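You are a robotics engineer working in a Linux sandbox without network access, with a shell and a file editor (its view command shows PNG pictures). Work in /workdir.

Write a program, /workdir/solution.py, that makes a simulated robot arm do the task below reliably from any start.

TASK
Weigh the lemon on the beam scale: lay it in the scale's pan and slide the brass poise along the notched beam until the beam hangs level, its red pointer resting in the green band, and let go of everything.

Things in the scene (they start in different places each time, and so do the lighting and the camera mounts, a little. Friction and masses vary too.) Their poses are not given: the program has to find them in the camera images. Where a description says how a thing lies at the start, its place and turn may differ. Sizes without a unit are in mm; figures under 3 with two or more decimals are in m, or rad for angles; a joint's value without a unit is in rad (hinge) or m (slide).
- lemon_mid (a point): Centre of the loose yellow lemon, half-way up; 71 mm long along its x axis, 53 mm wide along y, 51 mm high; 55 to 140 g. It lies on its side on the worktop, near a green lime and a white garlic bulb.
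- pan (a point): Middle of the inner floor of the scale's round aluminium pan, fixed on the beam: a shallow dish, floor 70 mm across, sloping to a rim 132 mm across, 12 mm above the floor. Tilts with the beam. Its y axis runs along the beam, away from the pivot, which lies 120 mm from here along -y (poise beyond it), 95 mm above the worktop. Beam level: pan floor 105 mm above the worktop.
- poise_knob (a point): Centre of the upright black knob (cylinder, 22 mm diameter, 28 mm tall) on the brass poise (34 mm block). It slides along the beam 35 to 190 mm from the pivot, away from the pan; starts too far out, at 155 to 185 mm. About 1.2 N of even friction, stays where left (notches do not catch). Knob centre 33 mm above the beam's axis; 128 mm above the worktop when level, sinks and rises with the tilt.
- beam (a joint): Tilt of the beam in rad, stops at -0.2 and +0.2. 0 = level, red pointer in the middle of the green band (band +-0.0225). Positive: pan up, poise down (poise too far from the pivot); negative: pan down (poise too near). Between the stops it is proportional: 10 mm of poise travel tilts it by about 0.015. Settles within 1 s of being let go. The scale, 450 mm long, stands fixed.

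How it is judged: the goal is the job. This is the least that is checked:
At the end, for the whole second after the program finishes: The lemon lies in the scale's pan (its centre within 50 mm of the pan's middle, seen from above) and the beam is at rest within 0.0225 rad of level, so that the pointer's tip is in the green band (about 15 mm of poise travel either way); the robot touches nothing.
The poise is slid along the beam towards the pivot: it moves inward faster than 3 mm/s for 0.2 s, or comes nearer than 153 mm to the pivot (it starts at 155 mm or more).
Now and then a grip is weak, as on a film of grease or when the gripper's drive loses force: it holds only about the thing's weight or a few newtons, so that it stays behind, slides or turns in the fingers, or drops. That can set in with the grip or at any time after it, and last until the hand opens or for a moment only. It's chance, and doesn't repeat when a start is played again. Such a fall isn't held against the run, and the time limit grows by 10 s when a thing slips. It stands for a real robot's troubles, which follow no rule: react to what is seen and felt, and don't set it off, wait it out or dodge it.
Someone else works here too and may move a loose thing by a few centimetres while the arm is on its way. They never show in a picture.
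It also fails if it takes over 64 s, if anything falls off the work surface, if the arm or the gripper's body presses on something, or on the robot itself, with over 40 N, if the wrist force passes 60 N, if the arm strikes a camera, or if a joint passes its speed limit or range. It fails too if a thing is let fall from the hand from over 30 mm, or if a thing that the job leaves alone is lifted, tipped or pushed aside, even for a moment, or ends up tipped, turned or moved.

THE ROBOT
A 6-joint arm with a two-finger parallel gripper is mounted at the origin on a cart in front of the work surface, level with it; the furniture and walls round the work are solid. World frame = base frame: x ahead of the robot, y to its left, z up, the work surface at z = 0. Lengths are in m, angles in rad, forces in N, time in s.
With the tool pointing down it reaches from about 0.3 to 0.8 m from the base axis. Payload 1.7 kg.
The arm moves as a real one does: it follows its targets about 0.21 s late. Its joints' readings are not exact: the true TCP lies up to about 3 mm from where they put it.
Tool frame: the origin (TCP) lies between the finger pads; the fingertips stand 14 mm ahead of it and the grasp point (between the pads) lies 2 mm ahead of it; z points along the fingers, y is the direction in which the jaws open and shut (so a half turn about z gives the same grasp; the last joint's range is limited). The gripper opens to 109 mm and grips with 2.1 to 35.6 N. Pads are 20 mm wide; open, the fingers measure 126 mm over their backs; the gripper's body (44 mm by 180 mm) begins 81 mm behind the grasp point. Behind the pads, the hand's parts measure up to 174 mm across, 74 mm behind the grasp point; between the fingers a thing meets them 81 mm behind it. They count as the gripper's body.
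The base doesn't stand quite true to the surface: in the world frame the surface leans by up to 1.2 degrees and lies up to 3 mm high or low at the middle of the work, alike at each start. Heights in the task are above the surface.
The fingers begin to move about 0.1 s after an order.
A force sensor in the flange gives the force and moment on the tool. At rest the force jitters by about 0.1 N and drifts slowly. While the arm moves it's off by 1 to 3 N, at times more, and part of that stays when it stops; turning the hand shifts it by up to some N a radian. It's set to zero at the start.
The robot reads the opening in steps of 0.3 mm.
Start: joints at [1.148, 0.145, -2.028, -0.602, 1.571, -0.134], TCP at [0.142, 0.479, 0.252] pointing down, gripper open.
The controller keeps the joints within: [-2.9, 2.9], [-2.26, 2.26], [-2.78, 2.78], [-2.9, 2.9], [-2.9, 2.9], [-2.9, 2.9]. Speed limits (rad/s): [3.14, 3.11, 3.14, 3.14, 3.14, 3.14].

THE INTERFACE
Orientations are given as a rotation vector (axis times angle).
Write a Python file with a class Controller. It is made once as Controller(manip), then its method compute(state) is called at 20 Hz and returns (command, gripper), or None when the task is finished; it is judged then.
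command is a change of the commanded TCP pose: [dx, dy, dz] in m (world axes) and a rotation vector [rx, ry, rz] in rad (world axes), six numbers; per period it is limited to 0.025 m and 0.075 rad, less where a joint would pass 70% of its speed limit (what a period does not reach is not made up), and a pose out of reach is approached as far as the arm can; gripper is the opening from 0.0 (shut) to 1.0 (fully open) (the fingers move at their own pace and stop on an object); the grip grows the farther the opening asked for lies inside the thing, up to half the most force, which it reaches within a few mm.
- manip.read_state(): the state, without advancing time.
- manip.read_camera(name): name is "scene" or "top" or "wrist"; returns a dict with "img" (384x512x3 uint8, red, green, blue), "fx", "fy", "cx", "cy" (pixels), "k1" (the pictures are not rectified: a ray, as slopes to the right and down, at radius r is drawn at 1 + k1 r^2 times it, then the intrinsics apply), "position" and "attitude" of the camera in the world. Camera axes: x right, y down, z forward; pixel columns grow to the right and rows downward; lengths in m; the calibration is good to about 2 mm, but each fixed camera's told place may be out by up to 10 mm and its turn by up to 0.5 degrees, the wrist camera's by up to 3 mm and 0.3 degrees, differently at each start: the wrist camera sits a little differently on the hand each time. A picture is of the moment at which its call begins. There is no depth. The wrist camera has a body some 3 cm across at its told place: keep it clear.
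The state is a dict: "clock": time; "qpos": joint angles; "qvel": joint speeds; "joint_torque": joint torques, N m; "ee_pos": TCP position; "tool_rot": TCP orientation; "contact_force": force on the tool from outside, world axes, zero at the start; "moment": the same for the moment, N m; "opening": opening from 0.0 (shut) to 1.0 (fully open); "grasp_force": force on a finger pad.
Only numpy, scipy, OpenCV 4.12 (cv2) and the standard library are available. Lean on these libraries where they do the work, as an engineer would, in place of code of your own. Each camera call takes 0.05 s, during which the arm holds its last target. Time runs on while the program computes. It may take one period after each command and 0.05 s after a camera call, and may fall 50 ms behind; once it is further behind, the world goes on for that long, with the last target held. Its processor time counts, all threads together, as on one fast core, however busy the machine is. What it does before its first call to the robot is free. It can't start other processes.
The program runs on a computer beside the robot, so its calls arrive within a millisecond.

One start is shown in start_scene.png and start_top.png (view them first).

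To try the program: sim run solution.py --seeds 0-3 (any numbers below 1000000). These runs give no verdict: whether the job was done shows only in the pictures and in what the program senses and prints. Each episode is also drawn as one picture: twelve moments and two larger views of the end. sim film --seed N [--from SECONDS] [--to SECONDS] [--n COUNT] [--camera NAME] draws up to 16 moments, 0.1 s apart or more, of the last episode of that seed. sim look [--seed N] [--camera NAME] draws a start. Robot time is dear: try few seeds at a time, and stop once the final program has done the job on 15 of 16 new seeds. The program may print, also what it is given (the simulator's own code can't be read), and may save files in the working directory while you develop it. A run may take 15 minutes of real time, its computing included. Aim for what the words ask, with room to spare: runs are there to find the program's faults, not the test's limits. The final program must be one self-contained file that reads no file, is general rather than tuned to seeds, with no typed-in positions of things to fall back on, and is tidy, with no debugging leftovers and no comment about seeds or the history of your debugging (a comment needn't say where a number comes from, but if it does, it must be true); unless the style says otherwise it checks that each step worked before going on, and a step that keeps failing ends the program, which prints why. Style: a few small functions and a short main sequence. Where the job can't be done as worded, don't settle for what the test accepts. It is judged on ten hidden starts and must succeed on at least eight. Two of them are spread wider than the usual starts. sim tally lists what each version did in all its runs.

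View /workdir/start_scene.png

View /workdir/start_top.png

```bash
cd /workdir; ls -la; sim --help; sim run --help; sim look --help; sim film --help; python3 -c "import sys,scipy,cv2,numpy;print(sys.version,scipy.__version__,numpy.__version__)"; nproc
```

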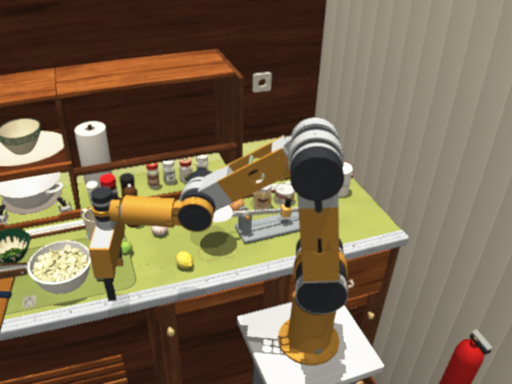

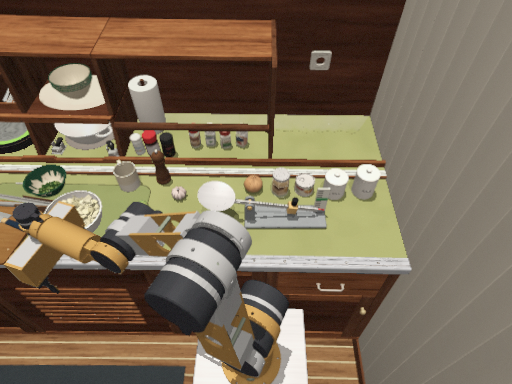

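```text
total 572
drwxr-xr-x  3 agent agent   4096 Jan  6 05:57 .
drwxr-xr-x 23 root  root    4096 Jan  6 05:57 ..
drwxr-xr-x  2 agent agent   4096 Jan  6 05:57 pics
-rw-r--r--  1 agent agent 273580 Jan  1  1970 start_scene.png
-rw-r--r--  1 agent agent 295380 Jan  1  1970 start_top.png
usage: sim [-h] {run,look,film,tally} ...

positional arguments:
  {run,look,film,tally}

options:
  -h, --help            show this help message and exit
usage: sim run [-h] [--seeds SEEDS] [--film] program

positional arguments:
  program

options:
  -h, --help     show this help message and exit
  --seeds SEEDS
  --film
usage: sim look [-h] [--seed SEED] [--camera CAMERA]

options:
  -h, --help       show this help message and exit
  --seed SEED
  --camera CAMERA
usage: sim film [-h] [--seed SEED] [--from START] [--to STOP] [--n N]
                [--camera CAMERA]

options:
  -h, --help       show this help message and exit
  --seed SEED
  --from START
  --to STOP
  --n N
  --camera CAMERA
3.13.15 (main, Aug  5 2026, 12:25:43) [GCC 15.3.0] 1.16.1 2.3.5
4
```

```bash
cd /workdir; for s in 1 2 3; do for c in scene top wrist; do sim look --seed $s --camera $c; done; done; ls pics; sim tally
```

```text
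picture: /workdir/pics/look_1.png
picture: /workdir/pics/look_2.png
picture: /workdir/pics/look_3.png
picture: /workdir/pics/look_4.png
picture: /workdir/pics/look_5.png
picture: /workdir/pics/look_6.png
picture: /workdir/pics/look_7.png
picture: /workdir/pics/look_8.png
picture: /workdir/pics/look_9.png
look_1.png
look_2.png
look_3.png
look_4.png
look_5.png
look_6.png
look_7.png
look_8.png
look_9.png
no runs yet
```

```bash
cd /workdir; python3 -c "
import cv2,numpy as np
im=[cv2.imread(f'pics/look_{i}.png') for i in range(1,10)]
print([i.shape for i in im])
cv2.imwrite('m.png',np.vstack([np.hstack(im[i*3:i*3+3]) for i in range(3)]))"
```

View /workdir/m.png

```text
[(384, 512, 3), (384, 512, 3), (384, 512, 3), (384, 512, 3), (384, 512, 3), (384, 512, 3), (384, 512, 3), (384, 512, 3), (384, 512, 3)]
```

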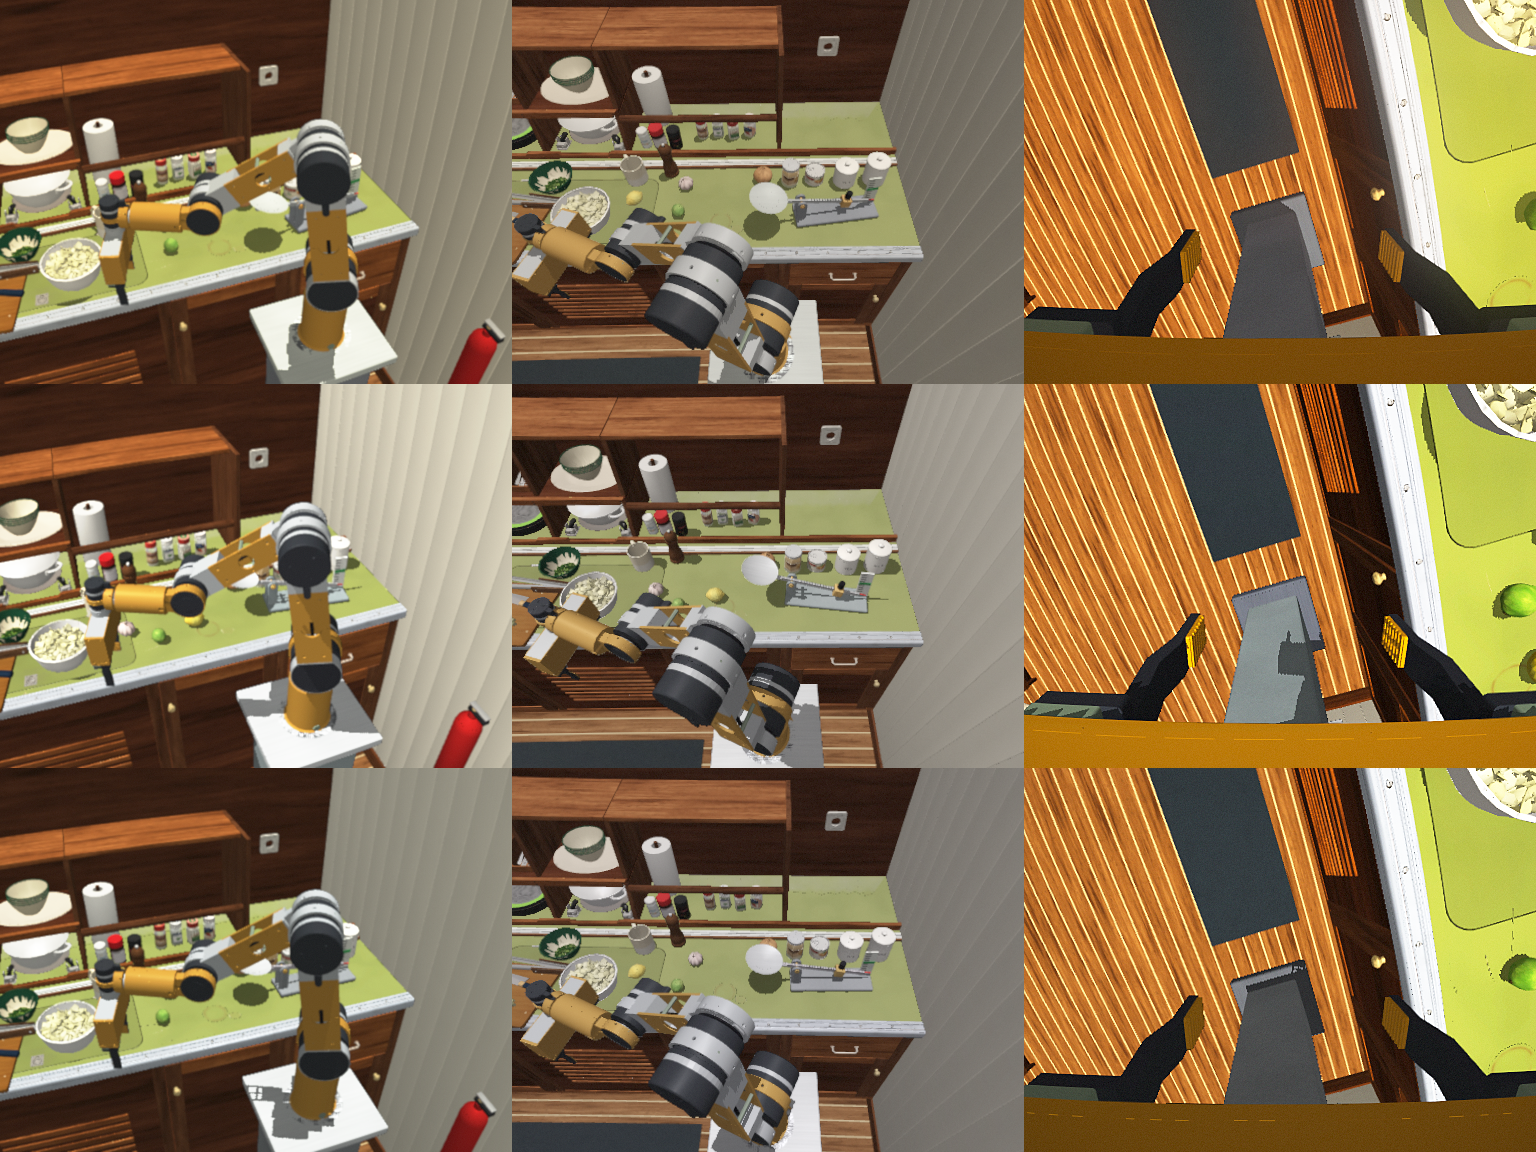

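```bash
cd /workdir; mkdir -p d; cat > p0.py <<'E'
import numpy as np,cv2,pickle
class Controller:
    def __init__(s,m): s.m=m
    def compute(s,st):
        print(st)
        o={}
        for n in ("scene","top","wrist"):
            c=s.m.read_camera(n); o[n]=c
            print(n,{k:v for k,v in c.items() if k!='img'})
        pickle.dump((st,o),open('d/p0.pkl','wb'))
        return None
E
sim run p0.py --seeds 1; ls d
```

```text
seed 1: ran (1.45 s)
  peaks (forces smoothed over 0.04 s; joint_speed as a share of its limit): {'wrist_N': 0.02, 'joint_speed': 0.0}
  printed:
    {'clock': 0.0, 'qpos': array([ 1.14801073,  0.1456083 , -2.02911805, -0.60193178,  1.57080886,
           -0.13399784]), 'qvel': array([-0.0008188 ,  0.00058378, -0.00296629, -0.00115075,  0.00351638,
            0.00264603]), 'joint_torque': array([ -0.27832341, -17.34744057,  12.99349651,  -3.22846176,
             0.05163143,   0.06187896]), 'ee_pos': array([0.14219572, 0.47891014, 0.25165652]), 'tool_rot': array([ 2.51720284,  1.87810012, -0.00275269]), 'contact_force': array([0., 0., 0.]), 'moment': array([0.00902067, 0.00601343, 0.00339909]), 'grasp_force': 0.0, 'opening': 0.9990347490347491}
    scene {'fx': 502.65372915424433, 'fy': 502.65372915424433, 'cx': 249.35492280730236, 'cy': 194.90858386960997, 'k1': -0.1492854739509611, 'position': array([-0.74911566,  0.47679756,  1.14648472]), 'attitude': array([-1.39065301,  1.98864672, -0.98102625])}
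    top {'fx': 370.67490176050194, 'fy': 370.67490176050194, 'cx': 253.61817724273644, 'cy': 188.140583055419, 'k1': 0.03581291091763811, 'position': array([-0.26605372, -0.01957187,  1.15104654]), 'attitude': array([-1.83624217,  1.86435632, -0.58412514])}
    wrist {'fx': 292.5204136632012, 'fy': 292.5204136632012, 'cx': 253.52409819120996, 'cy': 190.9650521261405, 'k1': -0.06277735216551862, 'position': array([0.15502985, 0.55802571, 0.39928058]), 'attitude': array([ 2.82865396, -0.41280506, -0.05941555])}
1 run
p0.pkl
```

```bash
cd /workdir; cat > g.py <<'E'
import numpy as np,cv2,pickle
from scipy.spatial.transform import Rotation as R
np.set_printoptions(precision=4,suppress=True,linewidth=150)
def ray(c,u,v):
    d=np.array([(u-c['cx'])/c['fx'],(v-c['cy'])/c['fy']]);x=d.copy()
    for _ in range(10): x=d/(1+c['k1']*(x@x))
    return R.from_rotvec(c['attitude']).apply([*x,1])
def hit(c,u,v,z):
    r=ray(c,u,v);return c['position']+r*(z-c['position'][2])/r[2]
def proj(c,P):
    q=R.from_rotvec(c['attitude']).inv().apply(np.asarray(P)-c['position']);x=q[...,:2]/q[...,2:]
    x=x*(1+c['k1']*(x**2).sum(-1,keepdims=True));return x*[c['fx'],c['fy']]+[c['cx'],c['cy']]
def ortho(c,z,x0,x1,y0,y1,s):
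    X,Y=np.meshgrid(np.arange(x1,x0,-s),np.arange(y1,y0,-s),indexing='ij')
    p=proj(c,np.stack([X,Y,X*0+z],-1).reshape(-1,3)).reshape(*X.shape,2).astype(np.float32)
    return cv2.remap(c['img'],p[...,0],p[...,1],cv2.INTER_CUBIC)
E
python3 -c "
from g import *
st,o=pickle.load(open('d/p0.pkl','rb'))
T=R.from_rotvec(st['tool_rot']);print(T.as_matrix())
w=o['wrist'];print(T.inv().apply(w['position']-st['ee_pos']),(T.inv()*R.from_rotvec(w['attitude'])).as_matrix())
c=o['top']
for n,u,v,z in [('pan',256,198,.12),('lemon',123,197,.025),('lime',166,211,.025),('garlic',173,184,.025),('knob',336,196,.1),('edge',300,250,0),('jar',335,178,.05),('mill',156,165,0.03),('mug',121,175,.03),('bowl',70,207,.06),('rail',250,152,.1)]:print(n,hit(c,u,v,z))
cv2.imwrite('m.png',np.vstack([ortho(c,0,.2,.9,-.6,.8,.001),cv2.resize(c['img'][100:280,60:410],(1400,720),interpolation=cv2.INTER_CUBIC)])[...,::-1])
"
```

View /workdir/m.png

```text
[[ 0.2848  0.9586 -0.0008]
 [ 0.9586 -0.2848 -0.0018]
 [-0.002  -0.0003 -1.    ]]
[ 0.0792 -0.0103 -0.1478] [[-0.0011 -0.9601 -0.2796]
 [ 1.     -0.0011 -0.0001]
 [-0.0002 -0.2796  0.9601]]
pan [ 0.4495 -0.0055  0.12  ]
lemon [0.5324 0.4919 0.025 ]
lime [0.4663 0.3227 0.025 ]
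garlic [0.5884 0.3123 0.025 ]
knob [ 0.465 -0.28   0.1  ]
edge [ 0.3131 -0.1519  0.    ]
jar [ 0.5816 -0.3     0.05  ]
mill [0.6808 0.3898 0.03  ]
mug [0.6337 0.5185 0.03  ]
bowl [0.469  0.6553 0.06  ]
rail [0.676  0.0153 0.1   ]
```

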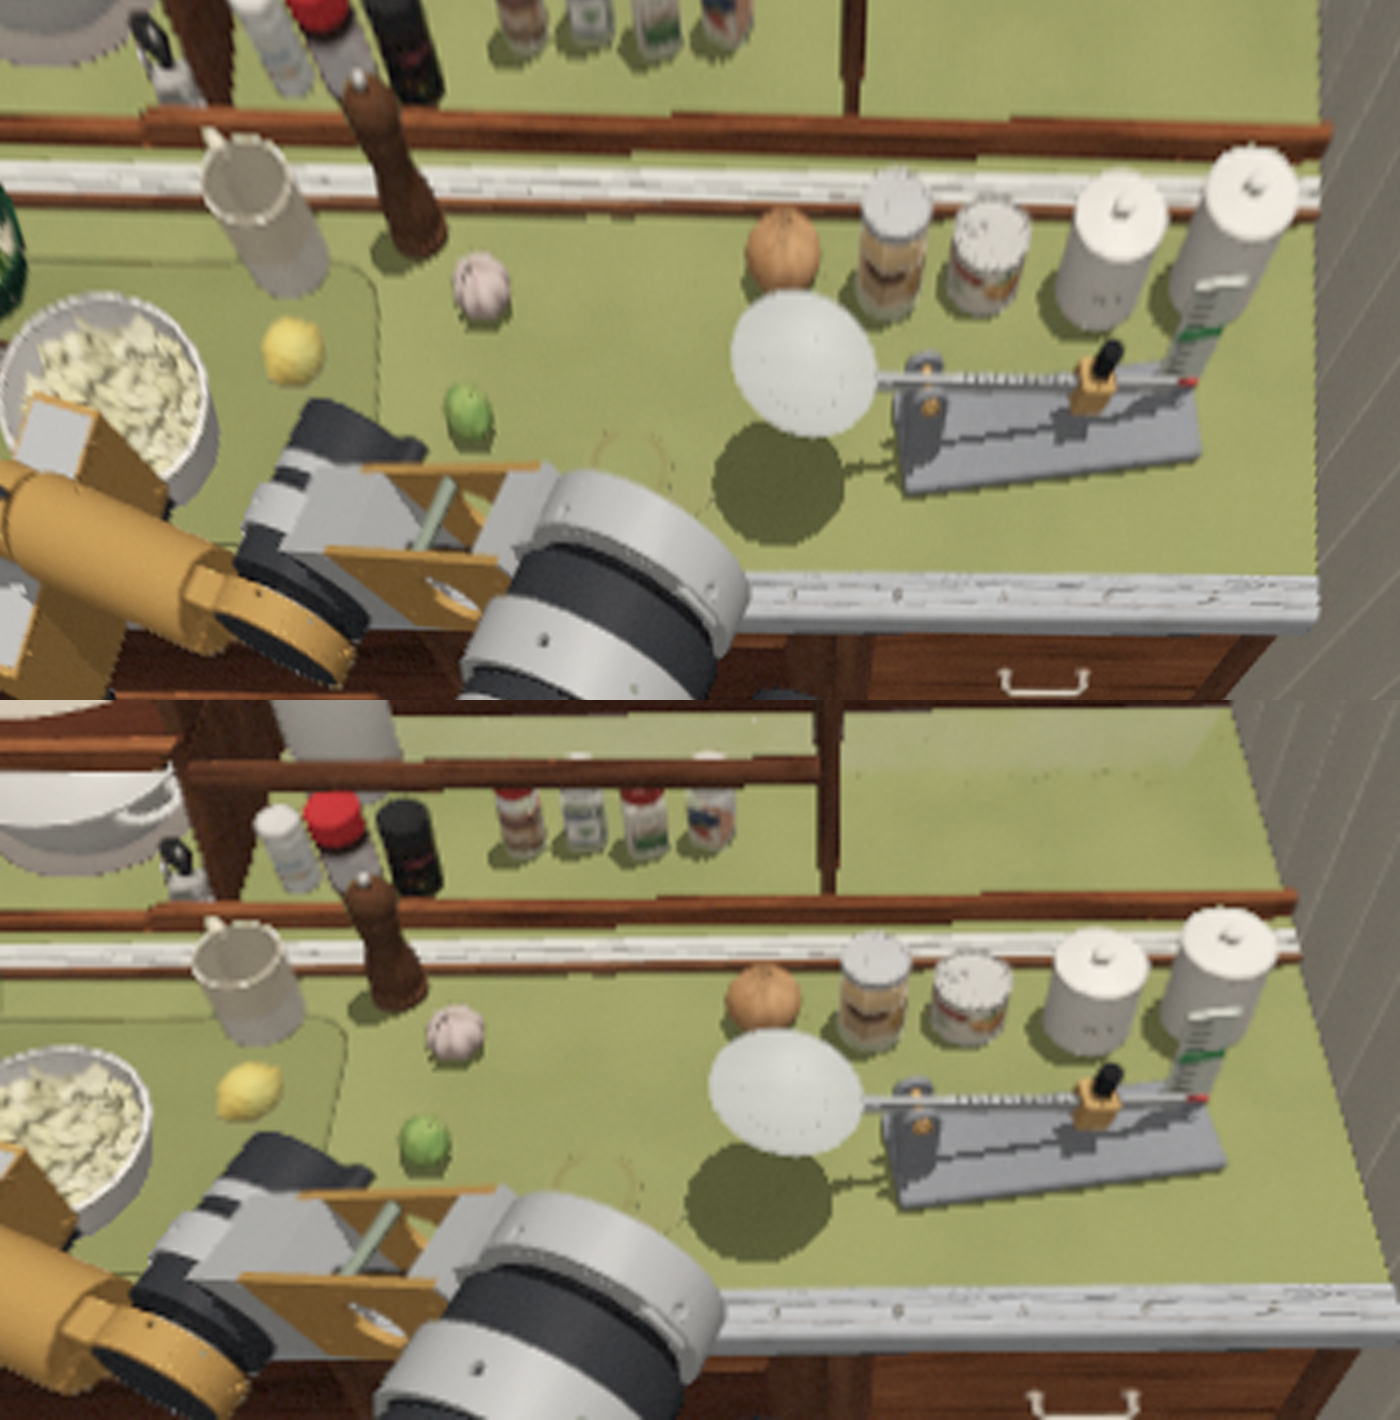

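```bash
cd /workdir; cat > p1.py <<'E'
import numpy as np,cv2,pickle
from scipy.spatial.transform import Rotation as R
np.set_printoptions(precision=4,suppress=True,linewidth=150)
def down(yaw,pitch=0,az=0):
    ax=np.array([np.sin(az),-np.cos(az),0])
    return R.from_rotvec(ax*pitch)*R.from_euler('z',yaw)*R.from_euler('x',np.pi)
class Controller:
    def __init__(s,m): s.m=m;s.g=s.main();s.log=[];s.pics=[];s.grip=1.
    def compute(s,st):
        s.st=st;s.log.append(st)
        return next(s.g,None)
    def move(s,p,r,v=.35,w=1.2):
        p0,r0=s.p,s.r;d=np.array(p)-p0;a=(r*r0.inv()).as_rotvec()
        n=int(max(np.linalg.norm(d)/v,np.linalg.norm(a)/w,.3)*1.5*20);last=0
        for i in range(1,n+1):
            t=i/n;u=t*t*(3-2*t);yield np.r_[d,a]*(u-last),s.grip;last=u
        s.p,s.r=np.array(p),r
        for i in range(14):
            yield np.zeros(6),s.grip
            if i in(3,5,8,13):print('  ',i,s.st['ee_pos']-p,np.linalg.norm((R.from_rotvec(s.st['tool_rot'])*r.inv()).as_rotvec()).round(4))
        print(s.st['clock'],s.st['qpos'],s.st['contact_force'])
        s.pics.append((s.st,{n:s.m.read_camera(n) for n in('wrist','top','scene')}))
    def main(s):
        s.p,s.r=s.st['ee_pos'],R.from_rotvec(s.st['tool_rot'])
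        yield from s.move([.42,.33,.29],down(0,.28))
        yield from s.move([.42,-.16,.30],down(0,.28))
        yield from s.move([.36,-.25,.24],down(0,.8))
        yield from s.move([.40,-.33,.18],down(0,1.))
        yield from s.move([.40,-.28,.25],down(0,0))
        yield from s.move([.46,-.15,.25],down(1.57,0))
        yield from s.move([.36,-.28,.22],down(1.57,.4))
        yield from s.move([.46,-.10,.26],down(0,0))
        yield from s.move([.46,-.10,.26],down(-1.57,0))
        pickle.dump((s.pics,s.log),open('d/p1.pkl','wb'))
E
sim run p1.py --seeds 1; python3 -c "
from g import *
P,L=pickle.load(open('d/p1.pkl','rb'))
for n in ('wrist','top'):
  im=[p[1][n]['img'][...,::-1] for p in P]
  cv2.imwrite(n+'.png',np.vstack([np.hstack(im[i*3:i*3+3]) for i in range(3)]))"
```

View /workdir/wrist.png

View /workdir/top.png

```text
seed 1: ran (21.55 s)
  peaks (forces smoothed over 0.04 s; joint_speed as a share of its limit): {'wrist_N': 1.4, 'joint_speed': 0.69}
  printed:
       3 [-0.0031  0.0008  0.0004] 0.0117
       5 [-0.0015  0.0005  0.0007] 0.005
       8 [-0.0006  0.0006  0.0008] 0.0023
       13 [-0.      0.0005  0.0008] 0.0019
    2.3 [ 0.6038  0.1648 -2.077  -0.905   1.412   0.5848] [-7.8565  0.3623 -1.3434]
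       3 [-0.0003  0.0028  0.0017] 0.0061
       5 [-0.      0.0016  0.0013] 0.0043
       8 [0.0002 0.001  0.0012] 0.0033
       13 [0.0002 0.0006 0.0009] 0.0024
    5.25 [-0.585  -0.1157 -2.3277 -0.8787  1.7249 -0.5669] [-8.1343  0.4188 -1.1054]
       3 [0.0146 0.0154 0.006 ] 0.1216
       5 [0.013  0.0137 0.0069] 0.1033
       8 [0.0125 0.014  0.0098] 0.0901
       13 [0.012  0.0147 0.0101] 0.0872
    6.7 [-0.9908  0.3284 -2.7273 -1.9253  2.1511 -0.8574] [-8.7758 -0.1332 -3.4171]
       3 [0.0079 0.0212 0.0085] 0.1125
       5 [0.0096 0.018  0.0078] 0.0997
       8 [0.0111 0.0159 0.0105] 0.0894
       13 [0.0116 0.015  0.0102] 0.0873
    8.0 [-1.0783  0.891  -2.4613 -2.328   2.3437 -0.8517] [-8.9501  0.3344 -4.0237]
       3 [0.0124 0.0108 0.0057] 0.0509
       5 [0.0116 0.0119 0.006 ] 0.0629
       8 [0.0114 0.0128 0.0071] 0.0678
       13 [0.0117 0.0135 0.0079] 0.0689
    10.1 [-0.6932  0.1268 -1.9842 -0.4854  1.529  -0.6894] [-6.7279 -0.0624 -0.2859]
       3 [0.0118 0.0126 0.0111] 0.0729
       5 [0.0117 0.0131 0.0096] 0.0708
       8 [0.0117 0.0134 0.0086] 0.0698
       13 [0.0117 0.0136 0.0082] 0.0694
    12.9 [-0.3899  0.1128 -2.065  -0.6307  1.5057 -1.9583] [1.33   1.8092 0.7413]
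       3 [0.0157 0.0189 0.0068] 0.0682
       5 [0.0138 0.0163 0.0076] 0.0673
       8 [0.013  0.015  0.0086] 0.0688
       13 [0.0122 0.0141 0.0084] 0.0692
    14.45 [-0.8874  0.1869 -2.538  -1.4669  1.8296 -2.4014] [-1.4931  1.9208  1.6317]
       3 [0.0104 0.0113 0.0067] 0.0665
       5 [0.011  0.0124 0.0074] 0.0676
       8 [0.0115 0.0131 0.0079] 0.0684
       13 [0.0117 0.0135 0.008 ] 0.069
    17.3 [-0.3128  0.0844 -1.9835 -0.4308  1.552  -0.3099] [-7.0987  0.2133  0.0832]
       3 [0.0125 0.0152 0.0067] 0.0722
       5 [0.0122 0.0145 0.0073] 0.0704
       8 [0.0119 0.014  0.0079] 0.0696
       13 [0.0118 0.0137 0.008 ] 0.0693
    20.1 [-0.3499  0.065  -2.041  -0.5135  1.6366  1.2214] [-8.1043  7.7918 -0.3046]
seed 1 drawn, picture: /workdir/pics/film_2_1.png
1 run
```

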